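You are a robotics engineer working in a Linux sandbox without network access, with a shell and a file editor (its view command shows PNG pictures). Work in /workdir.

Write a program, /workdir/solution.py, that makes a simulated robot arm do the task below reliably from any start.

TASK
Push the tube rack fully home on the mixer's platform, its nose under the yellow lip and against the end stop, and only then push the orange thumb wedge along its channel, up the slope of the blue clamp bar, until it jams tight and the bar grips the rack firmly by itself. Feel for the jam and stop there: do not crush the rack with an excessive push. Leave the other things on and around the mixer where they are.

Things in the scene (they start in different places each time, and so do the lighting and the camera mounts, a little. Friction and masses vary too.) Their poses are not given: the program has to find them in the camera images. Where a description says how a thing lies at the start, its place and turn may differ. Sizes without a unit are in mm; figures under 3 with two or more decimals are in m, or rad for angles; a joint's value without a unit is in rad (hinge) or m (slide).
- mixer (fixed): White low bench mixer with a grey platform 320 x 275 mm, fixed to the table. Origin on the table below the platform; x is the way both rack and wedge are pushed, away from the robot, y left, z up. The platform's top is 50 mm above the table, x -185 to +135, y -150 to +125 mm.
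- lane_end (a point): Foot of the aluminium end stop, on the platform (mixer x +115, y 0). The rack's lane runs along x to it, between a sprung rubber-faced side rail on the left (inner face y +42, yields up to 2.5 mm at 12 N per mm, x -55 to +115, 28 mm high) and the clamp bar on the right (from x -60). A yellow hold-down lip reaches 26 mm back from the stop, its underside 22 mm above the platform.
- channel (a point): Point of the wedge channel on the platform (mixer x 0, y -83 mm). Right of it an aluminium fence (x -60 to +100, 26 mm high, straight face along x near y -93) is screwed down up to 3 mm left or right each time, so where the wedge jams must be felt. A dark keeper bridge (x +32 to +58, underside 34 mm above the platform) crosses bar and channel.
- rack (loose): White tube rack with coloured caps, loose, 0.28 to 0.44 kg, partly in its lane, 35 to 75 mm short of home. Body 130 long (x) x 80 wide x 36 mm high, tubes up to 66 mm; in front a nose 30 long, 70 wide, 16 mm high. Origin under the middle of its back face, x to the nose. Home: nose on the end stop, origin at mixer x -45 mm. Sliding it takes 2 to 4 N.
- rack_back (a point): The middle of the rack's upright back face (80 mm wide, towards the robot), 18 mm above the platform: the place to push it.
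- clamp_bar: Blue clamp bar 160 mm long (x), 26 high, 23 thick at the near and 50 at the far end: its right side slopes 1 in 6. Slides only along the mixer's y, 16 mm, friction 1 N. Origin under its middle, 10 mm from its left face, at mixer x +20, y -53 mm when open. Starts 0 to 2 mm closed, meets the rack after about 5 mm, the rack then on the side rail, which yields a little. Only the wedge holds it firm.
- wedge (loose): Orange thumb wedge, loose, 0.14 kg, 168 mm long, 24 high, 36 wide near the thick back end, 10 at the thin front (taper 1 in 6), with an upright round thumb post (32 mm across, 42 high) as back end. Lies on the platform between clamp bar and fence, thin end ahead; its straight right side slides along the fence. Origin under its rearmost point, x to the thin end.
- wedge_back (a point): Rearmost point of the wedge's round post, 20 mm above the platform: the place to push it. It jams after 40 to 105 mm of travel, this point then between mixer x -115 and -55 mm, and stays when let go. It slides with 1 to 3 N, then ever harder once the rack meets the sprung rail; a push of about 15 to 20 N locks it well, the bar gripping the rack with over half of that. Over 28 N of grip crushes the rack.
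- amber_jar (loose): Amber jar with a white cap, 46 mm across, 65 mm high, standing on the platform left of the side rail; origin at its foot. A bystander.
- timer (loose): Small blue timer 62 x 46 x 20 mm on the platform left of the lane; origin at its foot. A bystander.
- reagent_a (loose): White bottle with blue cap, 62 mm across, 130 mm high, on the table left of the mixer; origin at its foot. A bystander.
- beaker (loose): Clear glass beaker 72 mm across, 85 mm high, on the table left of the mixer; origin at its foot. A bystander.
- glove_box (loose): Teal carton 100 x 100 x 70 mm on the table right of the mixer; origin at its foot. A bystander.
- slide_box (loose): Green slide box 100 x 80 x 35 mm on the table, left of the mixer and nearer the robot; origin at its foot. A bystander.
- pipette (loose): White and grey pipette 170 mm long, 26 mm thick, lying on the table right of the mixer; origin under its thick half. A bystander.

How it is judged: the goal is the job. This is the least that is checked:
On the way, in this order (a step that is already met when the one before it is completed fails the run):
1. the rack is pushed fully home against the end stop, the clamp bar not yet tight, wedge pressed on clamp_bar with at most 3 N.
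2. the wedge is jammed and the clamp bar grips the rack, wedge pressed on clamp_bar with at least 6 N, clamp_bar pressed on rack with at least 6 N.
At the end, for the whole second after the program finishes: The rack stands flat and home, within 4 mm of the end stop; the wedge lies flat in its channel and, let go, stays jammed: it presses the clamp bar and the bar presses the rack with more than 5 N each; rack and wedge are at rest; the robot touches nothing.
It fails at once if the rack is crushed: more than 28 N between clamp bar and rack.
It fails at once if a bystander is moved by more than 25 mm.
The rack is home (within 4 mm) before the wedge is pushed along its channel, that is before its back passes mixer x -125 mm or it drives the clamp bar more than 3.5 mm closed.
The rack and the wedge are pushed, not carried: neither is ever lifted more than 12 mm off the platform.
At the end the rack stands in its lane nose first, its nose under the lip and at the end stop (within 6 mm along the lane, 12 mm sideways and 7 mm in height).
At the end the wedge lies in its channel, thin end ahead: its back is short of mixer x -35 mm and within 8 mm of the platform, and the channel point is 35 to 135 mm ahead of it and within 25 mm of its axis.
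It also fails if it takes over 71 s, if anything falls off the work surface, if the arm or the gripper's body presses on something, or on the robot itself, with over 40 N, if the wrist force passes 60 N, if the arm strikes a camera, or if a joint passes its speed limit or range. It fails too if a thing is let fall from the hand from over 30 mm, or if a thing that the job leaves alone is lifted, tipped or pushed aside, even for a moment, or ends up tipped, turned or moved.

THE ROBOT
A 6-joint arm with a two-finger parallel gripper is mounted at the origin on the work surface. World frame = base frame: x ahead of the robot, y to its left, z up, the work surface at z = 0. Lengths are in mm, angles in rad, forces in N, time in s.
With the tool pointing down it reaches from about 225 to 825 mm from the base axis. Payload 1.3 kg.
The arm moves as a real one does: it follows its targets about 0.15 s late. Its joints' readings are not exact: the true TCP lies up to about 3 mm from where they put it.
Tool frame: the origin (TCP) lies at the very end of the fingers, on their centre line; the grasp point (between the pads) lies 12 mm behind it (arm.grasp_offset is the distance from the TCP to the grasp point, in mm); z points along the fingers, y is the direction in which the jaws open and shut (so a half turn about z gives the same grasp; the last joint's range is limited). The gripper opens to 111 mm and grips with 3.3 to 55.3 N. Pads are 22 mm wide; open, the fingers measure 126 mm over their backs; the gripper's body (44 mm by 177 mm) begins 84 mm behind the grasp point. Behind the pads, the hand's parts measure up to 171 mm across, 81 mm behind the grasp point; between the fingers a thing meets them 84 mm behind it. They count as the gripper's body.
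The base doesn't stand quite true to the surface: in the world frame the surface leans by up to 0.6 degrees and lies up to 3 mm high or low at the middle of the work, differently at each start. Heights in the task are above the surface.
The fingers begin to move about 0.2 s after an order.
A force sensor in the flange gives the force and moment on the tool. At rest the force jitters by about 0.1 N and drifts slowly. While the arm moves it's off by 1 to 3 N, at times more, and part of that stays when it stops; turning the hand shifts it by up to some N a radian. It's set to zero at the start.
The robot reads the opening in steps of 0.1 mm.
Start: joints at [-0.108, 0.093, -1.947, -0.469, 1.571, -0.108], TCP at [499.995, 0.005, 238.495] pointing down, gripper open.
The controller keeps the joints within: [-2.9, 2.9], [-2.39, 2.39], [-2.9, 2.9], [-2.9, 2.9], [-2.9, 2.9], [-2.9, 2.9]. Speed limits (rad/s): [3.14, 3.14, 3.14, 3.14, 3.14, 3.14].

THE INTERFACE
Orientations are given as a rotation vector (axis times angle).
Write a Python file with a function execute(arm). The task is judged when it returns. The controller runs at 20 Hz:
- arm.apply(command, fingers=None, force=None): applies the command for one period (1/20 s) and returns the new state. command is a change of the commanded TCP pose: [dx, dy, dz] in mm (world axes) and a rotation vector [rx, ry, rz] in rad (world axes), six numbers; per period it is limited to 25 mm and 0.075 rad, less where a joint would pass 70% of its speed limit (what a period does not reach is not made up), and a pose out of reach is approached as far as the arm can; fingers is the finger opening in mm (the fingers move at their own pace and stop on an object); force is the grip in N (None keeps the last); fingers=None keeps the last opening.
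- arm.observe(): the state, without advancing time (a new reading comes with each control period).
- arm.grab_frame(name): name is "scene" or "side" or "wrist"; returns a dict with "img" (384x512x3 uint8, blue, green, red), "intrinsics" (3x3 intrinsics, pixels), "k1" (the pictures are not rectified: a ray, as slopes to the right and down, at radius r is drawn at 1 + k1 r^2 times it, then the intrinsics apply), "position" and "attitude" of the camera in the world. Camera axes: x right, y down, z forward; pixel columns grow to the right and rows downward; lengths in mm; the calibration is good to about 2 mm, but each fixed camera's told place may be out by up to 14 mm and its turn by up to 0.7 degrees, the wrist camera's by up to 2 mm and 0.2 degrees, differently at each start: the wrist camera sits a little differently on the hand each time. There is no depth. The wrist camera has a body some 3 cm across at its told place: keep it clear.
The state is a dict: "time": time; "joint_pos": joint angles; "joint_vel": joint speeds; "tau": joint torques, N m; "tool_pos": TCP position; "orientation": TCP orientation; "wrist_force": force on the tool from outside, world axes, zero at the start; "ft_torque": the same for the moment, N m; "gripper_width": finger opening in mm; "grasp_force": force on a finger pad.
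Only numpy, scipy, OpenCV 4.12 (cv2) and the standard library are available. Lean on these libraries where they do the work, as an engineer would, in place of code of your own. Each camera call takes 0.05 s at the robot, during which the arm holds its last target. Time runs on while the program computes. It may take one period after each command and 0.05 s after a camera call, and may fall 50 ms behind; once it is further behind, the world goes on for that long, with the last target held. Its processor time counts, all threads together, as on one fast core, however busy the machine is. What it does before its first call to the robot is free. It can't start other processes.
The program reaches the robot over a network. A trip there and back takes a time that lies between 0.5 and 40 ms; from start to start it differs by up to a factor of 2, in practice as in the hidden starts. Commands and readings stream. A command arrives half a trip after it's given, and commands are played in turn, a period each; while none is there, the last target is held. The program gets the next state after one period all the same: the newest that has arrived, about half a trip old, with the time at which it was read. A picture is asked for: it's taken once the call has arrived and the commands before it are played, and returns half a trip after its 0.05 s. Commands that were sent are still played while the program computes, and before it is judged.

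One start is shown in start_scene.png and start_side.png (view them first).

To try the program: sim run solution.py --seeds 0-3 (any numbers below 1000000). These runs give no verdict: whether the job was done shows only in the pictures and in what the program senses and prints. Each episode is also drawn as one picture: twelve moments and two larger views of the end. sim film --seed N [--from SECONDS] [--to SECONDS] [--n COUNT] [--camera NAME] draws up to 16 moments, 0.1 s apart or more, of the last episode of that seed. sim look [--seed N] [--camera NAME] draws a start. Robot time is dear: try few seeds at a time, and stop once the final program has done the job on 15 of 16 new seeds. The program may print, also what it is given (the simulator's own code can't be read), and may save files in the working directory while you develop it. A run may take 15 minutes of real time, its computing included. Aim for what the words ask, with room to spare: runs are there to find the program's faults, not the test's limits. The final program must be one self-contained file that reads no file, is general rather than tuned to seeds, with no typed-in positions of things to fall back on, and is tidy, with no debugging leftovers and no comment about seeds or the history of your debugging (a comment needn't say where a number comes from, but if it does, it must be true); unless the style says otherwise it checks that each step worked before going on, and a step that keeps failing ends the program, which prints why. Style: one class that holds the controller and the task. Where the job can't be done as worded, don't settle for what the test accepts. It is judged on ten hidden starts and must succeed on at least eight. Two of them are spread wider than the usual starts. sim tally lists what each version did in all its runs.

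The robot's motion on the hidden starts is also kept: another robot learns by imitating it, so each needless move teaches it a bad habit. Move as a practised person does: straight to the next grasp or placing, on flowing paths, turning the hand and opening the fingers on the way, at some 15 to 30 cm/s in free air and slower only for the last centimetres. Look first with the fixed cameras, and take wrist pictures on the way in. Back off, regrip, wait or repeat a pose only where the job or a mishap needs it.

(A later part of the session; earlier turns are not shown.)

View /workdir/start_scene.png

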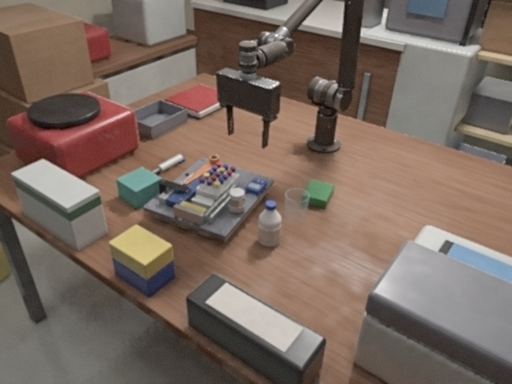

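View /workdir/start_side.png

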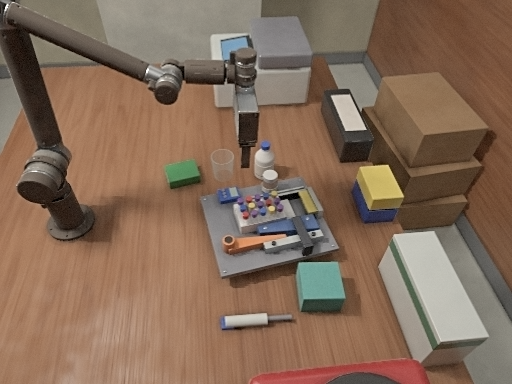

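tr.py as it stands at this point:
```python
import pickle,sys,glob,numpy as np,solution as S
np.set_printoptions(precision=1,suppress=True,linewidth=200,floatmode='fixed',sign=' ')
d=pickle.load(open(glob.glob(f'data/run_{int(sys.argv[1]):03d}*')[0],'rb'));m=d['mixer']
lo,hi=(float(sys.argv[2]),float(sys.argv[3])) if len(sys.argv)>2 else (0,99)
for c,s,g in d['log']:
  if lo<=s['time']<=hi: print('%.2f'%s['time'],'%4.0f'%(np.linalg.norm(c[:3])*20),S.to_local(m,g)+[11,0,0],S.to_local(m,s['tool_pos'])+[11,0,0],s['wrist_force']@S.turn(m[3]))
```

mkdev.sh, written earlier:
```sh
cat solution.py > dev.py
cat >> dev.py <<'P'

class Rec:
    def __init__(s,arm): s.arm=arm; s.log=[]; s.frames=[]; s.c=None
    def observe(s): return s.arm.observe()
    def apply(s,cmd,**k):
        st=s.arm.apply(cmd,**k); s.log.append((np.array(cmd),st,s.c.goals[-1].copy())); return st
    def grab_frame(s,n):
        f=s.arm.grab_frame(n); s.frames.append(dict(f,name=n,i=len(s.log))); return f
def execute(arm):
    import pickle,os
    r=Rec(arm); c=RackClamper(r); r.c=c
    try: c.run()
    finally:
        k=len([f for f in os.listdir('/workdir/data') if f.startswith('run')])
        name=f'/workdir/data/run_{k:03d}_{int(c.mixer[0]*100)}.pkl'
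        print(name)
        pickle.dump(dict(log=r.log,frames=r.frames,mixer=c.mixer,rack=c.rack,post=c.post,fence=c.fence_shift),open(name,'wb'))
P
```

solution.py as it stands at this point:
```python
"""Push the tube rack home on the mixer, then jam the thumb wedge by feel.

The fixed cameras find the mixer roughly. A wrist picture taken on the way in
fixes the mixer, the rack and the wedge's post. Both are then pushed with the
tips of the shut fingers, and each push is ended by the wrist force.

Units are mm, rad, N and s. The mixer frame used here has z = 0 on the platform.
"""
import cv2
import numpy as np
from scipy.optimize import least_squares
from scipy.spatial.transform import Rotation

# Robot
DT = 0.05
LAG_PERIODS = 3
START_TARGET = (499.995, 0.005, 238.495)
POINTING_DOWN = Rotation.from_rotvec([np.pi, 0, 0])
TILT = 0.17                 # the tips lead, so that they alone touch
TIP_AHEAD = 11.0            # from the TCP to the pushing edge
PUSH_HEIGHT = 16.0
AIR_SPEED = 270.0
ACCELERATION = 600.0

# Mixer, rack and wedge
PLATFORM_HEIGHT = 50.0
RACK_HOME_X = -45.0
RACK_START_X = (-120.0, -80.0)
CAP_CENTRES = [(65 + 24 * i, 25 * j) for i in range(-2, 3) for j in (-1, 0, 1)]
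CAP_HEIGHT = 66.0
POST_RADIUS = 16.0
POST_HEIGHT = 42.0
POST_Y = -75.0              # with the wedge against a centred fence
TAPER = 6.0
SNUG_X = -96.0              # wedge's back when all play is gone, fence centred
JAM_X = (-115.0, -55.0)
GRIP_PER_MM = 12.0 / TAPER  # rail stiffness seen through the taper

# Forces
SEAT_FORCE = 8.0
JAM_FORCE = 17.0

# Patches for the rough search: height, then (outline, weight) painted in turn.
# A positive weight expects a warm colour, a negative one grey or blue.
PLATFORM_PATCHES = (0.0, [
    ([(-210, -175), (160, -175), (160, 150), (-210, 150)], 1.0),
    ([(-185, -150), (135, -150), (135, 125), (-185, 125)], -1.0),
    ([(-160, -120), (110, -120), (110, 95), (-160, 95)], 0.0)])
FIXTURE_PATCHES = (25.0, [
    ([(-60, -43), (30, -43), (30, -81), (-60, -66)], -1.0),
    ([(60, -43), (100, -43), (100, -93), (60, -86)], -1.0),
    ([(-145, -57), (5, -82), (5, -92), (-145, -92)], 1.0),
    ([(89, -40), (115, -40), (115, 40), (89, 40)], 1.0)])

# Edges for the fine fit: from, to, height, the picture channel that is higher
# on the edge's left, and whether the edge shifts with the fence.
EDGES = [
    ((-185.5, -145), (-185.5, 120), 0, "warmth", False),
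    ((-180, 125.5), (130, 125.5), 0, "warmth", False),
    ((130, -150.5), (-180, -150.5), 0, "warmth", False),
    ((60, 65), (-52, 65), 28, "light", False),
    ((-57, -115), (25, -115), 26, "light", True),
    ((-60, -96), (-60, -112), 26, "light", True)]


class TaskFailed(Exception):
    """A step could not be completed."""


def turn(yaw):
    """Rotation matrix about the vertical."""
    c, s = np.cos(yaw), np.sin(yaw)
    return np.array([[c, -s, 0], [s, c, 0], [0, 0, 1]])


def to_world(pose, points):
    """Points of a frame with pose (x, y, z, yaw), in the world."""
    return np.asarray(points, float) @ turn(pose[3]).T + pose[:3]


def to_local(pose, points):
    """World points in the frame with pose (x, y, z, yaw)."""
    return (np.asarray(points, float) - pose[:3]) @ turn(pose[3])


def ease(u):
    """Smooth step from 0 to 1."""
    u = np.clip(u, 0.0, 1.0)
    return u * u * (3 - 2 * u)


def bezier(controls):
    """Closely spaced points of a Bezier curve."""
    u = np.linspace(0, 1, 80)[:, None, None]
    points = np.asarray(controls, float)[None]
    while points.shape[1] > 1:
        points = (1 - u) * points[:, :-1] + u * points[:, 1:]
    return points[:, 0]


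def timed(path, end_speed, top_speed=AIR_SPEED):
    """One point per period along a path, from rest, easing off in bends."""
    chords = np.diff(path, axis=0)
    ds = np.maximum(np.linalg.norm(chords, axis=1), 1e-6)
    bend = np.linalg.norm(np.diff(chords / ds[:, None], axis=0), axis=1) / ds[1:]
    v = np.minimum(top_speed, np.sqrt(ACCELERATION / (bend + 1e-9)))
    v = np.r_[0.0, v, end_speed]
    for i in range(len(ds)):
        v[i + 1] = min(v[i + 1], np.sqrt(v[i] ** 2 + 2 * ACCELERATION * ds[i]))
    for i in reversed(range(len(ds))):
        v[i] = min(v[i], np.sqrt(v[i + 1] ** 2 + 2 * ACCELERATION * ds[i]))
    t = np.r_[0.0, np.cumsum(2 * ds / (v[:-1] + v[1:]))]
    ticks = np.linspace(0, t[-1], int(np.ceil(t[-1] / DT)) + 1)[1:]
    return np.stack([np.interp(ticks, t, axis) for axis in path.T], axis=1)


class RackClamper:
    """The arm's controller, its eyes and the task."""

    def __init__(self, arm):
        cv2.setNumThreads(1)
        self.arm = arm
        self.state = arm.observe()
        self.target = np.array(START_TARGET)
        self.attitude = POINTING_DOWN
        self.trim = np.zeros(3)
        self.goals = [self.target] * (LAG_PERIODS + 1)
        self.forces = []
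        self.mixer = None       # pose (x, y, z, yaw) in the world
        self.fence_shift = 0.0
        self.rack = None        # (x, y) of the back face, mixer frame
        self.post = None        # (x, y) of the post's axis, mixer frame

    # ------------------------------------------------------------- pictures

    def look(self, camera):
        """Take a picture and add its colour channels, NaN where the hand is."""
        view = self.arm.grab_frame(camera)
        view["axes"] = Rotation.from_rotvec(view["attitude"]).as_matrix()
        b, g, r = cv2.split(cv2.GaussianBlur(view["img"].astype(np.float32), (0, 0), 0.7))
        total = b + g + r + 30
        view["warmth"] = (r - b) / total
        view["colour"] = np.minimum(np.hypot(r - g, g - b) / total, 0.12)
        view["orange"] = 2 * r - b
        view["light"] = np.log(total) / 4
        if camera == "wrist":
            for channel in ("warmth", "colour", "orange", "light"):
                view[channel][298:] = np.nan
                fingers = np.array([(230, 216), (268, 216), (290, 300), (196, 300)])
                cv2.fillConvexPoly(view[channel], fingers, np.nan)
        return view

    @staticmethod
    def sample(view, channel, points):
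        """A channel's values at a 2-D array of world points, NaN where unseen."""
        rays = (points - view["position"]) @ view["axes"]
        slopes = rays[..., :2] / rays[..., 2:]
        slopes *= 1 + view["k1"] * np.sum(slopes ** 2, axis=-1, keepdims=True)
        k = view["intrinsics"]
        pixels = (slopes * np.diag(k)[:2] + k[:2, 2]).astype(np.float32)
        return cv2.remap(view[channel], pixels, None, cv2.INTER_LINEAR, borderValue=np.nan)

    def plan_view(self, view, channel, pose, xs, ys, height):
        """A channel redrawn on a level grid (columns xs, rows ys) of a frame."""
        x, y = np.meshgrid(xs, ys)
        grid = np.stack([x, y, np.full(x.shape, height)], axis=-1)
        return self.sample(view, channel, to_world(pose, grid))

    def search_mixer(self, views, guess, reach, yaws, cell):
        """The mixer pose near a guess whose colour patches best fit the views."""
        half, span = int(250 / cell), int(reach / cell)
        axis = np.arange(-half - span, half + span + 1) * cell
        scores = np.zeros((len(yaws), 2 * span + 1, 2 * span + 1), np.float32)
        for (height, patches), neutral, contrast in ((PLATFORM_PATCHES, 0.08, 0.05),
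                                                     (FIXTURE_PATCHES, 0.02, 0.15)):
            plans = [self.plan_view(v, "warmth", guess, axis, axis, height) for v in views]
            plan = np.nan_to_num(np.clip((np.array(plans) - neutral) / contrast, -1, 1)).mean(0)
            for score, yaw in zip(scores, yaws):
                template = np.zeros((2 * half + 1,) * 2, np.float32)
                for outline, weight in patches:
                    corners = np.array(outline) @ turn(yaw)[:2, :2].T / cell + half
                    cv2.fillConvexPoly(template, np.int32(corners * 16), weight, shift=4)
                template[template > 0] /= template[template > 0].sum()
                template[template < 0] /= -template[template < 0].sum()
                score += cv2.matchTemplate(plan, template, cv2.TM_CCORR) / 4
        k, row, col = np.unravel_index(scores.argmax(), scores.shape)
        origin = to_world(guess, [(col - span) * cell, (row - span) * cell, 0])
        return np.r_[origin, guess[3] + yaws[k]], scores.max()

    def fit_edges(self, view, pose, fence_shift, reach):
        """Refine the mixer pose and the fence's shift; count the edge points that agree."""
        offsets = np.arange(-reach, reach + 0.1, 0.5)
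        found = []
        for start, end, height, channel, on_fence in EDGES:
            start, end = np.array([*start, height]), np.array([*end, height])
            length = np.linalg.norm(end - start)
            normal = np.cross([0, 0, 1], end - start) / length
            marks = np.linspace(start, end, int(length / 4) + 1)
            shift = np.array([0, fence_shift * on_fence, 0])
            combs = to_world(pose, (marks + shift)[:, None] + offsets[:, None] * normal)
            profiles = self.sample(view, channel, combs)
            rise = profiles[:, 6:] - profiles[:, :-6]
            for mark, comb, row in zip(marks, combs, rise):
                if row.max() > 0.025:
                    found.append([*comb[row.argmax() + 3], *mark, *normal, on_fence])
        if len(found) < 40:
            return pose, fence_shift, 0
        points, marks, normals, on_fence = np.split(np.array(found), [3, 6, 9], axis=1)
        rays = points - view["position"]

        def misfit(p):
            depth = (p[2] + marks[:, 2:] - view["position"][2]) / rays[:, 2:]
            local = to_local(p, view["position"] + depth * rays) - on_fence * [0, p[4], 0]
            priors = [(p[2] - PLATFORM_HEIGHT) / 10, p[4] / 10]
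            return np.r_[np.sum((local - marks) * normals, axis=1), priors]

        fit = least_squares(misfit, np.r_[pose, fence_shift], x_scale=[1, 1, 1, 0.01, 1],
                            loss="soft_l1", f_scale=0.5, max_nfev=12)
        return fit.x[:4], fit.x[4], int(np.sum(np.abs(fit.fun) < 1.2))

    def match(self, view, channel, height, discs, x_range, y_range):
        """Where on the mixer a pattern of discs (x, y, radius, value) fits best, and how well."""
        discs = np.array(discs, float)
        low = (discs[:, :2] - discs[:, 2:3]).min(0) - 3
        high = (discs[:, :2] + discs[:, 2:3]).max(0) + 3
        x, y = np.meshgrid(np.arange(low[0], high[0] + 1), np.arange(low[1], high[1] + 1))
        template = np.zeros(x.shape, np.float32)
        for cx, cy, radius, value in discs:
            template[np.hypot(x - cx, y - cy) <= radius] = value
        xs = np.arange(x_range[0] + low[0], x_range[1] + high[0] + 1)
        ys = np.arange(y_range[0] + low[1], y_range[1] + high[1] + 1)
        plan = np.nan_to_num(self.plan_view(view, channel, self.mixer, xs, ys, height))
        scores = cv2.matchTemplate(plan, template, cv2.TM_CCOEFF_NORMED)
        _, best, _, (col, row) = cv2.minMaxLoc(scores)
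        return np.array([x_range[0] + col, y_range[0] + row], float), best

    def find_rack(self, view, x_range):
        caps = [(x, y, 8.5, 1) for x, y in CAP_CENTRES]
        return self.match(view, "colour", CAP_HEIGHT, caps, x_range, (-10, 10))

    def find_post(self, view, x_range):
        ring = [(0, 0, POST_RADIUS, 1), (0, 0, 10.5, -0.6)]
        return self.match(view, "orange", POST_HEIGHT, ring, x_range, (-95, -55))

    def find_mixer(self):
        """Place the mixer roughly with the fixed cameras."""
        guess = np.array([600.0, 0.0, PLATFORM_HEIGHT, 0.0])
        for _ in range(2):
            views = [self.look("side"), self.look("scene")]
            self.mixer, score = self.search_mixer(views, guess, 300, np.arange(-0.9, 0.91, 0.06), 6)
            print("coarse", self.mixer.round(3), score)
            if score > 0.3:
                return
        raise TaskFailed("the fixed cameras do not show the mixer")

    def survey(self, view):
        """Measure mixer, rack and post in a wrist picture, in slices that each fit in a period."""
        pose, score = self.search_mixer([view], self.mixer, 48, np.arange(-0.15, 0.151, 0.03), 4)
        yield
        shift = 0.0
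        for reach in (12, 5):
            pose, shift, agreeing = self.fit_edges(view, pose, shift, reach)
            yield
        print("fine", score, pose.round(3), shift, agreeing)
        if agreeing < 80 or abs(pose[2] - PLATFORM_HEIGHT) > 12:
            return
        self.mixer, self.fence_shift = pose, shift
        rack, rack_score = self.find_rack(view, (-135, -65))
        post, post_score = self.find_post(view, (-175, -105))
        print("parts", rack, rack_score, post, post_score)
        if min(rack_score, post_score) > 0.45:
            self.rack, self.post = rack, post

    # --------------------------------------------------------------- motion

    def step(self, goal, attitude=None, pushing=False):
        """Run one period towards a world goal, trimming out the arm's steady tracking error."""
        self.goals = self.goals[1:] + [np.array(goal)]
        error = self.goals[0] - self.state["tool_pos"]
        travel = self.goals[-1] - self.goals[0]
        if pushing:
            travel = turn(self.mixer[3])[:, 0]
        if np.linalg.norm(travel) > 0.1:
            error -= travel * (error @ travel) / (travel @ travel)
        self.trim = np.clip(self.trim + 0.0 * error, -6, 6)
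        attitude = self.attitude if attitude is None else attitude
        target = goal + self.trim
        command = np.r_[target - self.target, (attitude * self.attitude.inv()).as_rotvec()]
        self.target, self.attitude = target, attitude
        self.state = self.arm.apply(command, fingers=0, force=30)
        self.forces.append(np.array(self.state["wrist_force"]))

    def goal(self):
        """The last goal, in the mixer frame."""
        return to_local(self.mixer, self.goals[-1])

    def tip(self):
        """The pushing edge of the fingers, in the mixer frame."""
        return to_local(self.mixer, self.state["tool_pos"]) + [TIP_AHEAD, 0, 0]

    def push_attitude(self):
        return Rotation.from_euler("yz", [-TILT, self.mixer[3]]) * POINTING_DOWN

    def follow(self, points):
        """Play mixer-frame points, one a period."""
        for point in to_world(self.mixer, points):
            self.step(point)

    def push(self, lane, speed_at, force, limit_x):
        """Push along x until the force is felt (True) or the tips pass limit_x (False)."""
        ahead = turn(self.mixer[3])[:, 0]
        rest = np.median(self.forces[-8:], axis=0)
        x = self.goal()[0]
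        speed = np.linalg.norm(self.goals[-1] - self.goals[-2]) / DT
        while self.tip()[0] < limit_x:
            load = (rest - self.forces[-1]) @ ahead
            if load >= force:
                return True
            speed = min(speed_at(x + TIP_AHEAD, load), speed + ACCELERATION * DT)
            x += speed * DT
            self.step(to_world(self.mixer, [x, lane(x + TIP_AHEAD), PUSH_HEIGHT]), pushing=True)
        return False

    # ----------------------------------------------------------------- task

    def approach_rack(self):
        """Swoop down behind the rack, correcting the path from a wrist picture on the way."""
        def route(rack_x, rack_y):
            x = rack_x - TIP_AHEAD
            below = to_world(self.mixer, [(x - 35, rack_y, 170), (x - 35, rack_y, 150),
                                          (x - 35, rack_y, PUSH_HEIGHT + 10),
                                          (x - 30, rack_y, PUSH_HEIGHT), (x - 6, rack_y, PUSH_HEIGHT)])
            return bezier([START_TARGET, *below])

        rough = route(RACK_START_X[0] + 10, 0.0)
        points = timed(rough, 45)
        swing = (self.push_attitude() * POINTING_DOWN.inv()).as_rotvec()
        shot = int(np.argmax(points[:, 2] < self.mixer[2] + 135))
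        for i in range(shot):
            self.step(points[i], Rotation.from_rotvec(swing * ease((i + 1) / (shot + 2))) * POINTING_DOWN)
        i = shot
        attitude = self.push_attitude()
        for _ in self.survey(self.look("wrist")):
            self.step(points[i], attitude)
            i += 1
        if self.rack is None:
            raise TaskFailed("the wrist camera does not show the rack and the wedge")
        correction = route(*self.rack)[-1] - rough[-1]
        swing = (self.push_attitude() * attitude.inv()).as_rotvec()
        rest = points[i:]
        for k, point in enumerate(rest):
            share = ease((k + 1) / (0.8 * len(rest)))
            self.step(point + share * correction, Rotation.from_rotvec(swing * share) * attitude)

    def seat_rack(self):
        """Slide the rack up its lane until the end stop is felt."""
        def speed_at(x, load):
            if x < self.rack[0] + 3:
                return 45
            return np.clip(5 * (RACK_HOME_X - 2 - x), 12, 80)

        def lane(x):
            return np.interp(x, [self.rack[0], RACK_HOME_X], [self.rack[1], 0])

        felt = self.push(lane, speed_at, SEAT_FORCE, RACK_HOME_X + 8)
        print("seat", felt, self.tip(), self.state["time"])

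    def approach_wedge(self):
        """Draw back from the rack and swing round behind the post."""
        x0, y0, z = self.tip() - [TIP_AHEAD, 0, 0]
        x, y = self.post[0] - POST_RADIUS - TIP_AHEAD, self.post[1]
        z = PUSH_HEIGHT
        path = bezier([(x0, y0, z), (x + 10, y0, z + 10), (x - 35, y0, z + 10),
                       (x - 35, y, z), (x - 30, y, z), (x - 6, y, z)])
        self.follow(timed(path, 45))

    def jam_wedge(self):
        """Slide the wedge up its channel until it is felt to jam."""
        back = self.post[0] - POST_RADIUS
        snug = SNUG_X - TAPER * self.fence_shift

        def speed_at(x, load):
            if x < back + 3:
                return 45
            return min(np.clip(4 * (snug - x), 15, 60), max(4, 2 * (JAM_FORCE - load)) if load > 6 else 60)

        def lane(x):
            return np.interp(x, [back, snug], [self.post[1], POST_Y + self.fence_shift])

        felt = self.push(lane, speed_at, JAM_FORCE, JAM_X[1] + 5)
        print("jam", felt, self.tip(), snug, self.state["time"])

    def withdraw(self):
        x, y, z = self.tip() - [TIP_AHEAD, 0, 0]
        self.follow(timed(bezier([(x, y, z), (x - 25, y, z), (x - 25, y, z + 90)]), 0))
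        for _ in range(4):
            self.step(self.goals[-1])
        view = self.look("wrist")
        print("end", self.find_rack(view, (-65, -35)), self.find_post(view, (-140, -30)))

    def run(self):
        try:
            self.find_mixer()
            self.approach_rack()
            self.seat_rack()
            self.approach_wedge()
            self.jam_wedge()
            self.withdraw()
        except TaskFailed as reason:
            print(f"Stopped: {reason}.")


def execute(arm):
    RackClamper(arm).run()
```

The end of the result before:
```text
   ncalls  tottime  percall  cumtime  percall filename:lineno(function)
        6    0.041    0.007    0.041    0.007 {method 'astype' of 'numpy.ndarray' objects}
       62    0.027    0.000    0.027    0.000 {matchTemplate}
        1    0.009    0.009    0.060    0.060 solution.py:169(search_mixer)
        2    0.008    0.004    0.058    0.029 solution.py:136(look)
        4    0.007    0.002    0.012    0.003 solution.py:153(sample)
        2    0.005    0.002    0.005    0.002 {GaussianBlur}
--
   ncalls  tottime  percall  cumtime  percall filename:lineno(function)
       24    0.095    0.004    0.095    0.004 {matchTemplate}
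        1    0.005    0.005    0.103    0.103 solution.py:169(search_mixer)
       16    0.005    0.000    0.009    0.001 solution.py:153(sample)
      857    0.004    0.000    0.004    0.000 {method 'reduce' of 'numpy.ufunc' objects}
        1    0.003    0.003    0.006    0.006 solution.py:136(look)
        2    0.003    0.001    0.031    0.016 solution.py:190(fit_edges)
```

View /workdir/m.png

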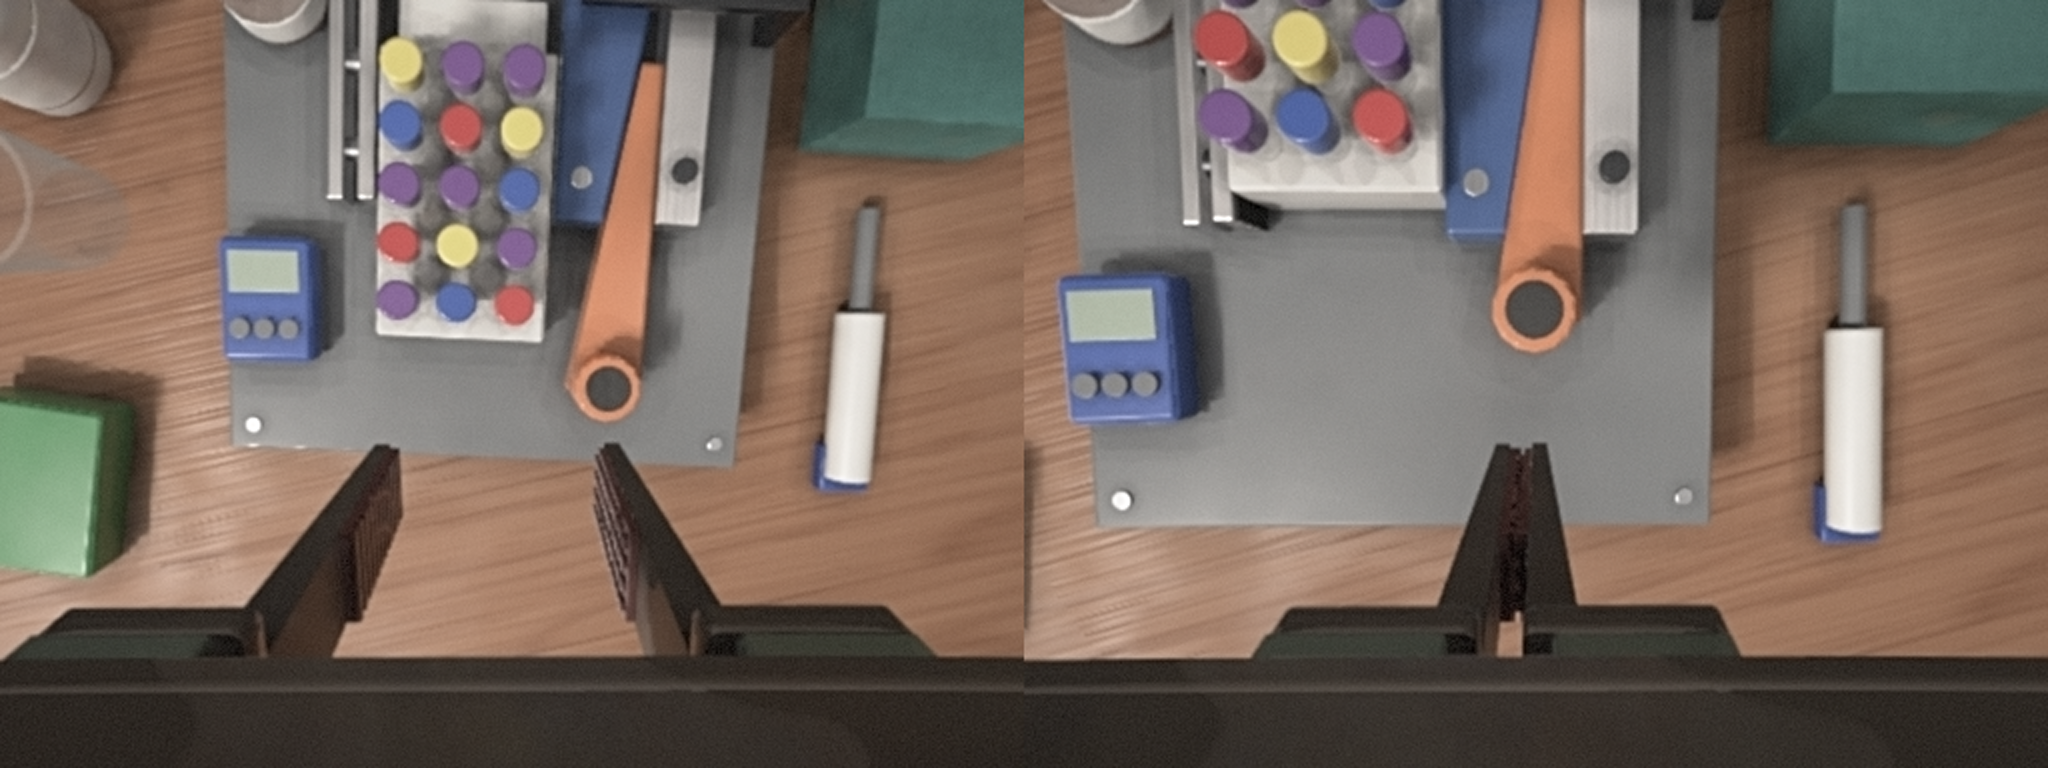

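```bash
cd /workdir; python3 - <<'E'
s=open('solution.py').read()
s=s.replace("LAG_PERIODS = 3\n","")
s=s.replace("ACCELERATION = 600.0\n","""TOUCH_SPEED = 45.0
ACCELERATION = 600.0
TURN_PER_PERIOD = 0.06
LOOK_HEIGHT = 140.0         # of the tips over the platform, for the wrist picture
TRIES = 3
""")
s=s.replace("RACK_START_X = (-120.0, -80.0)\n","RACK_GUESS = (-110.0, 0.0)  # aimed at until the wrist picture shows the rack\n")
s=s.replace("""GRIP_PER_MM = 12.0 / TAPER  # rail stiffness seen through the taper
""","")
s=s.replace("""# Forces
SEAT_FORCE = 8.0
JAM_FORCE = 17.0
""","""# Feel
SEAT_FORCE = 8.0
SLIDE_FORCE = 5.0           # more than this, and the wedge is squeezing the rack
JAM_FORCE = 17.0
LEAST_JAM_FORCE = 13.0
MOST_SQUEEZE = 11.0         # each mm of it adds up to 2 N of grip
""")
s=s.replace("""        self.arm = arm
        self.state = arm.observe()
        self.target = np.array(START_TARGET)
        self.attitude = POINTING_DOWN
        self.trim = np.zeros(3)
        self.goals = [self.target] * (LAG_PERIODS + 1)
""","""        self.arm = arm
        self.state = None
        self.target = np.array(START_TARGET)
        self.attitude = POINTING_DOWN
""")
s=s.replace("np.arange(-0.15, 0.151, 0.03), 4)","np.arange(-0.15, 0.151, 0.03), 6)")
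s=s.replace('''    def find_rack(self, view, x_range):
        caps = [(x, y, 8.5, 1) for x, y in CAP_CENTRES]
''','''    def find_rack(self, view, x_range, rows=5):
        """The rack's back, from the rearmost rows of caps and the bare strip behind them."""
        caps = [(-5, 0, 0, 0)] + [(x, y, 8.5, 1) for x, y in CAP_CENTRES[:3 * rows]]
''')
s=s.replace('''    def find_post(self, view, x_range):
''','''    def find_post(self, view, x_range):
        """The post's axis, from its top: an orange ring round a dark disc."""
''')
s=s.replace("for _ in range(2):\n            views","for _ in range(TRIES):\n            views")
a=s.index("    # --------------------------------------------------------------- motion")
s=s[:a]+'''    # --------------------------------------------------------------- motion

    def step(self, target, attitude=None):
        """Run one period towards a world target, the fingers shut."""
        swing = np.zeros(3) if attitude is None else (attitude * self.attitude.inv()).as_rotvec()
        swing *= TURN_PER_PERIOD / max(np.linalg.norm(swing), TURN_PER_PERIOD)
        self.state = self.arm.apply(np.r_[target - self.target, swing], fingers=0, force=30)
        self.target = np.array(target)
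        self.attitude = Rotation.from_rotvec(swing) * self.attitude
        self.forces.append(np.array(self.state["wrist_force"]))

    def tip(self):
        """Where the fingers' pushing edge is, in the mixer frame."""
        return to_local(self.mixer, self.state["tool_pos"]) + TIP

    def tcp_for(self, tips):
        """World TCP positions that put the pushing edge at mixer-frame points."""
        return to_world(self.mixer, np.asarray(tips) - TIP)

    def push_attitude(self):
        return Rotation.from_euler("yz", [-TILT, self.mixer[3]]) * POINTING_DOWN

    def curve(self, controls, end_speed=0.0):
        """Move the tips from where they are along a curve with mixer-frame control points."""
        for point in timed(bezier(self.tcp_for([self.tip(), *controls])), end_speed):
            self.step(point, self.push_attitude())

    def push(self, lane, speed_at, limit_x):
        """Push along the mixer's x, yielding the tips' x and the load on them each period.

        The arm gives under load and its tips dive and stray, so the target is
        raised while they press down and is steered back onto the lane.
        """
        free = np.median(self.forces[-8:], axis=0)
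        x = (to_local(self.mixer, self.target) + TIP)[0]
        speed, aside, lift = TOUCH_SPEED, 0.0, 0.0
        for _ in range(int(10 / DT)):
            force = (self.forces[-1] - free) @ turn(self.mixer[3])
            load, tip = -force[0], self.tip()
            if tip[0] > limit_x or np.linalg.norm(force) > 30:
                return
            yield tip[0], load
            if load > 4:
                aside = np.clip(aside + 0.15 * (np.interp(tip[0], *lane) - tip[1]), -5, 5)
                lift = np.clip(lift + 0.1 * (force[2] - 1), 0, 10)
            speed = min(speed_at(x, load), speed + ACCELERATION * DT)
            x += speed * DT
            self.step(self.tcp_for([x, np.interp(x, *lane) + aside, PUSH_HEIGHT + lift]),
                      self.push_attitude())

    def back_off(self):
        """Let go and take a new run at the same spot."""
        x, y, _ = self.tip()
        self.curve([(x - 20, y, PUSH_HEIGHT)])
        self.curve([(x - 8, y, PUSH_HEIGHT)], TOUCH_SPEED)

    # ----------------------------------------------------------------- task

    @staticmethod
    def descent(x, y):
        """Control points that come down behind a face at (x, y) and level out towards it."""
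        return [(x - 32, y, LOOK_HEIGHT), (x - 32, y, PUSH_HEIGHT + 10),
                (x - 28, y, PUSH_HEIGHT), (x - 5, y, PUSH_HEIGHT)]

    def approach_rack(self):
        """Swoop down behind the rack, correcting the path from a wrist picture on the way."""
        above = (RACK_GUESS[0] - 32, RACK_GUESS[1], LOOK_HEIGHT + 30)
        path = bezier([self.target, *self.tcp_for([above, above, *self.descent(*RACK_GUESS)])])
        swing = (self.push_attitude() * POINTING_DOWN.inv()).as_rotvec()
        for speed in np.linspace(AIR_SPEED, 60, 8):
            points = timed(path, TOUCH_SPEED, speed)
            shot = int(np.argmax(points[:, 2] < self.mixer[2] + LOOK_HEIGHT))
            if (shot + 2) * TURN_PER_PERIOD > 1.5 * np.linalg.norm(swing):
                break
        for k, point in enumerate(points[:shot], 1):
            self.step(point, Rotation.from_rotvec(swing * ease(k / shot)) * POINTING_DOWN)
        ahead = list(points[shot:])
        for _ in self.survey(self.look("wrist")):
            self.step(ahead.pop(0))
        if self.rack is None:
            self.survey_from_rest()
            self.curve(self.descent(*self.rack)[1:], TOUCH_SPEED)
            return
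        correction = self.tcp_for(self.descent(*self.rack)[-1]) - path[-1]
        for k, point in enumerate(ahead, 1):
            self.step(point + ease(k / (0.7 * len(ahead))) * correction, self.push_attitude())

    def survey_from_rest(self):
        """Look again, higher each time, when the picture on the way in was not clear."""
        for attempt in range(TRIES):
            self.curve([(RACK_GUESS[0] - 25, RACK_GUESS[1], LOOK_HEIGHT + 20 + 40 * attempt)])
            for _ in range(6):
                self.step(self.target, self.push_attitude())
            for _ in self.survey(self.look("wrist")):
                pass
            if self.rack is not None:
                return
        raise TaskFailed("the wrist camera does not show the mixer, the rack and the wedge")

    def seat_rack(self):
        """Slide the rack up its lane until the end stop is felt where it should be."""
        def speed_at(x, load):
            if x < self.rack[0] + 3:
                return TOUCH_SPEED
            return np.clip(7 * (RACK_HOME_X - x), 15, 90)

        lane = [self.rack[0], RACK_HOME_X], [self.rack[1], 0]
        for attempt in range(TRIES):
            if attempt:
                self.back_off()
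            for x, load in self.push(lane, speed_at, RACK_HOME_X + 10):
                if load >= SEAT_FORCE + 4 * attempt:
                    break
            else:
                raise TaskFailed("the end stop was not felt")
            print("seat", x, load, self.state["time"])
            if x > RACK_HOME_X - 5:
                return
        raise TaskFailed(f"the rack sticks {RACK_HOME_X - x:.0f} mm short of home")

    def approach_wedge(self):
        """Draw back from the rack and swing round behind the post."""
        lane_y, z = self.tip()[1], PUSH_HEIGHT
        x, y = self.post[0] - POST_RADIUS, self.post[1]
        self.curve([(x + 10, lane_y, z + 10), (x - 30, lane_y - 10, z + 10),
                    (x - 32, y, z), (x - 28, y, z), (x - 5, y, z)], TOUCH_SPEED)

    def jam_wedge(self):
        """Slide the wedge up its channel until it is felt to jam; return the tips' x there."""
        back = self.post[0] - POST_RADIUS
        snug = SNUG_X - TAPER * self.fence_shift

        def speed_at(x, load):
            if load > SLIDE_FORCE:
                return np.clip(6 + 2.5 * (JAM_FORCE - load), 6, 25)
            return TOUCH_SPEED if x < back + 3 else np.clip(5 * (snug + 3 - x), 25, 70)

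        lane = [back, max(snug, back + 1)], [self.post[1], POST_Y + self.fence_shift]
        for attempt in range(TRIES):
            if attempt:
                self.back_off()
            slack = back
            for x, load in self.push(lane, speed_at, JAM_X[1] + 10):
                if load < SLIDE_FORCE:
                    slack = x
                if load >= JAM_FORCE or (load >= LEAST_JAM_FORCE and x - slack >= MOST_SQUEEZE):
                    break
            else:
                raise TaskFailed("the wedge was not felt to jam")
            print("jam", x, load, "slack", slack, "snug", snug, self.state["time"])
            if x > JAM_X[0] - 8:
                return x
        raise TaskFailed("the wedge sticks short of where it can jam")

    def withdraw(self):
        """Let go, rise clear and measure where the rack's back and the post are left."""
        x, y, z = self.tip()
        self.curve([(x - 22, y, z), (x - 16, y, z + 40), (x - 10, y, z + 95)])
        view = self.look("wrist")
        rack, rack_score = self.find_rack(view, (-75, -35), rows=2)
        self.post, post_score = self.find_post(view, (-150, -30))
        print("end", rack, rack_score, self.post - [16, 0], post_score)
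        if min(rack_score, post_score) < 0.45:
            raise TaskFailed("the last picture does not show the rack and the wedge")
        return rack[0], self.post[0] - POST_RADIUS

    def clamp(self):
        """Jam the wedge, let go and see that it stays and that the rack is still home."""
        for attempt in range(TRIES):
            if attempt:
                self.curve(self.descent(self.post[0] - POST_RADIUS, self.post[1])[1:], TOUCH_SPEED)
            jam_x = self.jam_wedge()
            rack_x, wedge_x = self.withdraw()
            if rack_x < RACK_HOME_X - 5:
                raise TaskFailed("the rack is clamped short of home")
            if wedge_x > jam_x - 10:
                return
        raise TaskFailed("the wedge slides back when let go")

    def run(self):
        try:
            self.step(self.target)      # the fingers shut while the cameras look
            self.find_mixer()
            self.approach_rack()
            self.seat_rack()
            self.approach_wedge()
            self.clamp()
            print("Done: the rack is home and the wedge is jammed.")
        except TaskFailed as reason:
            print(f"Stopped: {reason}.")
            if self.mixer is not None and self.tip()[2] < CAP_HEIGHT:
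                self.curve([self.tip() + [-20, 0, 0], self.tip() + [-20, 0, 90]])


def execute(arm):
    RackClamper(arm).run()
'''
s=s.replace("TIP_AHEAD = 11.0            # from the TCP to the pushing edge","TIP = np.array([11.0, 0, 0])  # from the TCP to the pushing edge")
s=s.replace("        cv2.setNumThreads(1)\n","")
s=s.replace("def execute(arm):\n",'''def warm_up():
    """Have the libraries load their code before the robot's clock starts."""
    cv2.setNumThreads(1)
    blank = cv2.GaussianBlur(np.ones((384, 512, 3), np.float32), (0, 0), 0.7)
    plan = cv2.remap(cv2.split(blank)[0], blank[:180, :180, :2].copy(), None, cv2.INTER_LINEAR)
    cv2.matchTemplate(plan, plan[:80, :80], cv2.TM_CCOEFF_NORMED)
    least_squares(lambda p: p - 1, np.zeros(5), loss="soft_l1")


def execute(arm):
    warm_up()
''')
open('solution.py','w').write(s)
m=open('mkdev.sh').read().replace("s.c.goals[-1].copy()","s.c.target+cmd[:3]").replace("    r=Rec(arm)","    warm_up(); r=Rec(arm)")
open('mkdev.sh','w').write(m)
E
sh mkdev.sh; sim run dev.py --seeds 1-2; python3 tr.py 1
```

```text
seed 1: ran (8.49 s, 0.05 s of it while the program computed)
  peaks (forces smoothed over 0.04 s; joint_speed as a share of its limit): {'wrist_N': 19.78, 'joint_speed': 0.36}
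  printed:
    coarse [6.3e+02 3.0e+01 5.0e+01 2.4e-01] 0.5253559
    fine 0.47284412 [6.2966e+02 3.7369e+01 5.1416e+01 2.5300e-01] 0.1550473911227496 197
    parts [-89.   0.] 0.7136174440383911 [-150.  -74.] 0.7931490540504456
    seat -44.736377006427816 8.761777588757692 2.6917
    jam -88.5855049340786 17.026138536776266 slack -94.54241434734395 snug -96.9302843467365 6.1917
    end [-46.   2.] 0.8501342535018921 [-91. -75.] 0.8367945551872253
    Done: the rack is home and the wedge is jammed.
    /workdir/data/run_001_62966.pkl
seed 2: ran (8.47 s, 0.1 s of it while the program computed)
  peaks (forces smoothed over 0.04 s; joint_speed as a share of its limit): {'wrist_N': 20.29, 'joint_speed': 0.35}
  printed:
    coarse [ 5.70e+02 -1.26e+02  5.00e+01 -2.40e-01] 0.48064715
    fine 0.49501738 [ 5.58360e+02 -1.37158e+02  4.99150e+01 -2.29000e-01] 1.16799716458134 208
    parts [-95.  -1.] 0.8614470958709717 [-143.  -72.] 0.6814515590667725
    seat -44.5763272322264 10.733895586136587 3.2333
    jam -100.76219388707334 17.243391022845557 slack -106.10246065312725 snug -103.00798298748803 6.1833
    end [-47.   1.] 0.8542405366897583 [-103.  -73.] 0.7818238735198975
    Done: the rack is home and the wedge is jammed.
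    /workdir/data/run_002_55835.pkl
seed 1 drawn, picture: /workdir/pics/film_4_1.png
seed 2 drawn, picture: /workdir/pics/film_4_2.png
2 run
0.03    0 [-123.9   -3.7  187.1] [-128.4   -2.0  182.4] [-0.1 -0.1  0.2]
0.31   24 [-124.8   -3.7  186.3] [-128.4   -2.0  182.4] [ 0.1  0.3 -0.1]
0.36   35 [-126.0   -3.8  185.1] [-128.4   -2.0  182.4] [ 0.4  0.0  0.1]
0.41   71 [-128.6   -4.0  182.6] [-128.0   -2.2  182.8] [ 0.0  0.2  0.2]
0.46  100 [-132.0   -4.3  179.0] [-127.0   -2.3  183.8] [ 0.2  0.1  0.3]
0.51  125 [-135.8   -4.6  174.0] [-127.2   -1.7  183.6] [ 0.8  0.8  1.6]
0.56  132 [-138.5   -4.8  168.0] [-128.9   -0.8  181.4] [ 1.6  0.9  1.5]
0.61  158 [-140.4   -4.9  160.4] [-131.5   -0.5  178.1] [ 1.1  0.8  0.2]
0.66  187 [-141.5   -5.0  151.1] [-134.2   -0.4  173.8] [ 1.1  0.7  0.4]
0.71  215 [-142.2   -5.1  140.4] [-136.6   -0.6  168.3] [ 0.1  1.1 -0.1]
0.84  244 [-142.5   -5.1  128.2] [-142.6   -3.1  151.2] [ 0.6  0.5  0.9]
0.89  263 [-142.5   -5.2  115.1] [-144.0   -3.6  146.4] [-0.1  0.9  0.2]
0.94  264 [-142.3   -5.2  101.9] [-142.8   -4.5  142.5] [ 0.2  1.7  2.5]
0.99  264 [-141.0   -5.0   88.8] [-142.4   -4.6  134.3] [ 0.8  0.7  2.0]
1.04  267 [-138.0   -4.4   75.7] [-142.9   -4.5  122.9] [-0.2  0.4  2.1]
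1.09  267 [-133.7   -3.6   63.1] [-142.5   -4.5  110.8] [-0.5  1.6  1.4]
1.14  248 [-128.6   -2.7   51.8] [-141.1   -4.8   98.5] [-0.9  1.4  0.2]
1.19  225 [-123.1   -1.7   42.1] [-138.9   -5.4   85.9] [-0.4  0.9  0.3]
1.24  199 [-117.6   -0.8   33.8] [-135.9   -5.9   73.6] [ 0.2  0.9  0.2]
1.29  169 [-112.5   -0.2   27.1] [-132.0   -6.3   62.3] [ 0.3  0.9  1.9]
1.34  132 [-108.2    0.2   22.1] [-128.6   -6.5   51.5] [ 1.1 -0.4  1.9]
1.39   93 [-104.9    0.1   18.8] [-126.0   -4.3   40.6] [ 1.1  1.0 -0.1]
1.44   85 [-101.1    0.1   16.8] [-122.1   -2.9   32.5] [ 1.4  1.0 -0.7]
1.49   85 [-96.9   0.0  16.1] [-117.5   -2.2   27.0] [ 0.5  1.2  0.9]
1.54   59 [-94.0   0.0  16.0] [-113.4   -1.9   22.7] [ 0.8  1.2  0.6]
1.59   45 [-91.8   0.0  16.0] [-109.3   -1.9   19.8] [-0.1  1.9 -0.3]
1.64   45 [-89.5   0.0  16.0] [-104.5   -1.9   18.5] [ 0.1  2.0  0.2]
1.69   45 [-87.2  -0.0  16.0] [-100.1   -2.0   17.9] [ 0.1  0.7  0.4]
1.74   45 [-85.0  -0.0  16.0] [-96.2  -1.9  17.6] [-0.4  0.9  0.2]
1.79   75 [-81.3  -0.0  16.0] [-92.6  -1.7  17.6] [-0.7  1.7  0.6]
1.84   90 [-76.8   0.0  16.0] [-89.4  -1.5  17.6] [-0.1  1.1  1.3]
1.89   90 [-72.3   0.0  16.0] [-86.9  -1.5  17.1] [-2.5  0.5  3.0]
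1.94   90 [-67.8  -0.0  16.0] [-83.3  -1.5  16.8] [-0.1  1.3  2.0]
1.99   90 [-63.3   0.0  16.0] [-79.3  -2.0  16.7] [-1.7  1.1  2.4]
2.04   90 [-58.8   0.0  16.0] [-74.9  -1.8  16.6] [-1.6  1.3  2.2]
2.09   90 [-54.2  -0.0  16.0] [-70.4  -1.2  16.4] [-1.1  0.9  1.4]
2.14   65 [-51.0  -0.0  16.0] [-65.9  -1.0  16.2] [-1.4  1.9  1.8]
2.19   42 [-48.9  -0.0  16.0] [-61.3  -0.7  16.2] [-0.5  1.3  1.5]
2.24   27 [-47.5  -0.0  16.0] [-57.1  -0.4  16.1] [ 0.2  0.9  1.9]
2.29   18 [-46.7  -0.0  16.0] [-53.7  -0.1  16.1] [-0.1  1.3  2.3]
2.34   15 [-45.9  -0.0  16.0] [-51.0   0.0  16.1] [-1.2  1.3  1.9]
2.39   15 [-45.2   0.0  16.0] [-49.2   0.1  16.0] [-0.8  1.0  2.1]
2.44   15 [-44.4   0.0  16.0] [-47.8   0.1  16.0] [-1.5  1.5  2.1]
2.49   15 [-43.7   0.0  16.0] [-46.8   0.1  15.9] [-1.3  1.4  1.9]
2.54   15 [-42.9   0.0  16.0] [-45.9   0.1  15.9] [-1.5  1.4  1.8]
2.59   15 [-42.2   0.0  16.0] [-45.1   0.1  15.9] [-2.7  1.7  3.2]
2.64   15 [-41.4   0.0  16.0] [-44.9  -0.1  15.8] [-5.7  2.0  5.7]
2.69   17 [-40.7   0.0  16.4] [-44.7  -0.5  15.8] [-8.1  1.9  7.2]
2.74  127 [-46.9  -0.5  16.0] [-44.5  -1.0  15.8] [-10.3   1.6   8.6]
2.79   44 [-49.1  -0.6  16.2] [-44.5  -1.3  15.8] [-10.3   1.9   8.7]
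2.84   44 [-51.4  -0.6  16.4] [-44.5  -1.3  15.8] [-10.3   2.2   8.7]
2.89   98 [-56.2  -0.6  16.8] [-44.6  -1.3  15.8] [-6.5  0.8  7.1]
2.94  125 [-62.4  -0.7  17.4] [-45.1   0.1  14.7] [ 0.7  0.6  1.5]
2.99  153 [-70.1  -0.8  18.0] [-48.8   2.7  12.6] [ 0.4  0.8 -0.5]
3.04  183 [-79.2  -1.1  18.8] [-53.3   3.6  12.7] [ 1.2 -0.1 -0.3]
3.09  211 [-89.7  -1.6  19.6] [-58.2   5.3  14.0] [ 1.2  1.3 -0.5]
3.14  240 [-101.6   -2.6   20.5] [-64.7   6.8  14.9] [ 1.7  1.6  0.5]
3.19  260 [-114.5   -4.0   21.3] [-72.4   8.0  15.8] [ 2.2  1.2 -0.6]
3.24  262 [-127.4   -6.3   22.0] [-82.8   4.9  16.6] [ 1.6  2.0 -0.8]
3.29  261 [-140.0   -9.4   22.4] [-93.8   3.1  17.6] [ 2.2  1.7 -0.2]
3.34  247 [-151.7  -13.5   22.6] [-105.5    1.5   18.5] [ 0.4  1.4 -0.4]
3.39  220 [-161.5  -18.4   22.6] [-117.6   -0.6   19.3] [ 1.1  0.6  0.4]
3.44  199 [-169.8  -23.9   22.3] [-129.7   -3.9   20.0] [ 0.7  0.5  1.9]
3.49  185 [-176.7  -30.0   21.8] [-140.9   -7.7   20.4] [ 0.6  0.8 -0.8]
3.54  176 [-182.3  -36.8   21.1] [-151.1  -12.2   20.5] [-0.6  1.4 -0.7]
3.59  168 [-186.5  -44.0   20.2] [-160.0  -17.4   20.5] [ 0.6  1.4 -0.8]
3.64  157 [-189.2  -51.4   19.3] [-167.6  -23.2   20.1] [ 1.2  0.9 -0.7]
3.69  140 [-190.4  -58.2   18.4] [-173.9  -29.6   19.6] [-0.2  1.0 -0.4]
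3.74  114 [-190.1  -63.8   17.5] [-178.7  -36.4   18.9] [ 1.2  1.4  0.5]
3.79   89 [-188.7  -68.0   16.9] [-182.3  -43.4   18.4] [ 1.0  1.6  0.0]
3.84   75 [-186.4  -70.9   16.5] [-184.5  -50.8   18.9] [ 0.9  1.3  0.7]
3.89   78 [-183.0  -72.8   16.2] [-187.4  -57.6   18.6] [-0.4  1.2  1.2]
3.94   98 [-178.2  -73.8   16.0] [-188.6  -64.1   17.8] [-1.4 -1.1 -1.2]
3.99   86 [-173.9  -74.0   16.0] [-185.7  -66.4   18.2] [-0.6  1.7  0.7]
4.04   58 [-171.0  -74.0   16.0] [-183.1  -69.3   17.7] [ 0.2  1.9  0.3]
4.09   45 [-168.7  -74.0   16.0] [-180.0  -71.8   17.2] [ 0.1  0.8 -0.4]
4.14   45 [-166.5  -74.0   16.0] [-176.6  -73.3   17.1] [ 0.6  1.3  0.8]
4.19   45 [-164.2  -74.0   16.0] [-173.8  -74.7   16.9] [-0.3  0.2  0.5]
4.24   45 [-162.0  -74.0   16.0] [-171.1  -75.0   16.6] [ 0.3  0.9  0.3]
4.29   70 [-158.5  -74.1   16.0] [-168.6  -75.1   16.4] [ 0.1  1.3  0.7]
4.34   70 [-155.0  -74.1   16.0] [-166.2  -75.2   16.3] [-0.3  0.9  0.4]
4.39   70 [-151.5  -74.2   16.0] [-163.8  -75.3   16.0] [-1.4  0.7  1.0]
4.44   70 [-148.0  -74.2   16.0] [-160.7  -75.1   15.9] [-0.6  0.3  0.9]
4.49   70 [-144.5  -74.3   16.0] [-157.2  -74.9   15.9] [-0.1  1.1  0.8]
4.54   70 [-141.0  -74.3   16.0] [-153.8  -74.8   15.9] [-0.2  0.9  0.7]
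4.59   70 [-137.5  -74.3   16.0] [-150.2  -74.6   15.9] [-0.6  0.7  0.7]
4.64   70 [-134.0  -74.4   16.0] [-146.6  -74.5   15.8] [ 0.0  0.4  1.0]
4.69   70 [-130.5  -74.4   16.0] [-143.1  -74.4   15.8] [-0.2  0.3  0.1]
4.74   70 [-127.0  -74.5   16.0] [-139.5  -74.4   15.8] [ 0.5  0.7  0.5]
4.79   70 [-123.5  -74.5   16.0] [-136.0  -74.3   15.8] [-0.4  0.9  0.9]
4.84   70 [-120.0  -74.6   16.0] [-132.5  -74.3   15.8] [ 0.1  0.8  0.7]
4.89   70 [-116.5  -74.6   16.0] [-129.0  -74.3   15.8] [-0.2  0.8  0.5]
4.94   70 [-113.0  -74.6   16.0] [-125.4  -74.4   15.8] [ 0.3  0.8  0.6]
4.99   70 [-109.5  -74.7   16.0] [-122.4  -75.0   15.8] [-1.5 -0.1  1.0]
5.04   70 [-106.0  -74.7   16.0] [-119.0  -75.3   15.7] [-1.3  0.7  1.0]
5.09   60 [-103.0  -74.8   16.0] [-115.4  -75.2   15.7] [-1.1  0.5  1.0]
5.14   45 [-100.7  -74.8   16.0] [-111.9  -75.2   15.7] [-0.3  0.0  1.0]
5.19   34 [-99.0 -74.8  16.0] [-108.5  -75.2   15.8] [-0.7  0.1  1.1]
5.24   25 [-97.7 -74.8  16.0] [-105.6  -75.2   15.7] [-1.5  1.2  0.4]
5.29   25 [-96.5 -74.8  16.0] [-103.3  -75.2   15.7] [-2.5  0.3  1.1]
5.34   25 [-95.2 -74.8  16.0] [-101.2  -75.2   15.7] [-2.0  0.2  1.0]
5.39   25 [-94.0 -74.8  16.0] [-99.5 -75.2  15.7] [-2.1  0.2  0.6]
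5.44   25 [-92.7 -74.8  16.0] [-98.0 -75.2  15.7] [-1.7 -0.2  1.2]
5.49   25 [-91.5 -74.8  16.0] [-96.6 -75.2  15.7] [-1.5 -0.0  0.4]
5.54   25 [-90.2 -74.8  16.0] [-95.3 -75.2  15.7] [-1.7  0.3  1.5]
5.59   25 [-89.0 -74.8  16.0] [-94.5 -75.3  15.5] [-4.6  1.1  2.6]
5.64   25 [-87.7 -74.8  16.1] [-93.7 -75.3  15.4] [-6.4  1.4  3.9]
5.69   26 [-86.5 -74.7  16.4] [-92.9 -75.4  15.3] [-8.4  1.7  5.4]
5.74   26 [-85.2 -74.6  16.8] [-92.2 -75.4  15.2] [-10.1   2.5   6.9]
5.79   26 [-84.1 -74.5  17.3] [-91.6 -75.5  15.1] [-11.5   2.4   7.7]
5.84   24 [-83.1 -74.5  17.9] [-91.0 -75.6  15.1] [-12.3   2.5   8.7]
5.89   23 [-82.2 -74.3  18.7] [-90.4 -75.6  15.1] [-13.9   3.3   8.6]
5.94   20 [-81.5 -74.2  19.4] [-89.9 -75.6  15.1] [-14.7   3.5   9.1]
5.99   20 [-80.9 -74.1  20.2] [-89.6 -75.6  15.2] [-16.1   3.4   8.8]
6.04   17 [-80.5 -74.0  20.9] [-89.3 -75.6  15.2] [-15.6   3.0   9.0]
6.09   18 [-80.0 -73.9  21.7] [-89.0 -75.6  15.2] [-15.9   3.4   8.9]
6.14   18 [-79.6 -73.8  22.4] [-88.8 -75.6  15.2] [-16.8   3.4   9.2]
6.19   17 [-79.3 -73.7  23.2] [-88.6 -75.6  15.2] [-17.0   3.4   9.3]
6.24  260 [-89.3 -75.6  15.2] [-88.4 -75.6  15.2] [-17.6   3.3  10.0]
6.29   41 [-91.4 -75.6  15.5] [-88.3 -75.6  15.2] [-17.0   3.4   9.6]
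6.34   69 [-94.6 -75.6  16.5] [-88.3 -75.6  15.2] [-15.9   3.3   7.6]
6.39   80 [-97.8 -75.6  18.9] [-88.5 -75.6  15.3] [-9.2  1.7  3.8]
6.44   94 [-100.5  -75.6   22.8] [-88.9 -75.5  15.4] [-2.3 -0.0  0.8]
6.49  120 [-102.5  -75.6   28.4] [-89.6 -73.7  15.4] [ 1.5 -0.1 -0.5]
6.54  148 [-103.7  -75.6   35.7] [-92.5 -72.4  16.4] [ 0.7  1.4 -0.7]
6.59  176 [-104.1  -75.6   44.4] [-94.7 -72.0  20.2] [ 0.7  0.7 -0.7]
6.64  203 [-103.9  -75.6   54.6] [-96.8 -72.1  25.8] [ 0.4  0.9 -0.0]
6.69  226 [-103.2  -75.6   65.9] [-98.6 -72.5  32.3] [-0.1  0.3  0.6]
6.74  209 [-102.3  -75.6   76.3] [-100.8  -72.7   39.6] [ 0.6 -0.3  1.0]
6.79  181 [-101.3  -75.6   85.3] [-103.3  -72.5   46.9] [ 0.1  1.0 -1.6]
6.84  153 [-100.5  -75.6   92.9] [-103.6  -72.5   56.1] [ 0.1  1.3 -2.0]
6.89  125 [-99.8 -75.6  99.1] [-102.4  -72.5   66.4] [ 0.3  0.0 -0.0]
6.94   98 [-99.3 -75.6 104.0] [-101.4  -72.6   75.8] [ 0.6  1.5  0.9]
6.99   68 [-98.9 -75.6 107.4] [-100.7  -72.7   83.9] [ 0.8  0.7  0.3]
7.04   33 [-98.7 -75.6 109.0] [-100.2  -73.0   90.8] [ 1.0  1.0 -0.0]
7.09   24 [-98.6 -75.6 110.2] [-99.7 -73.3  96.4] [ 0.4  1.0  0.5]
```

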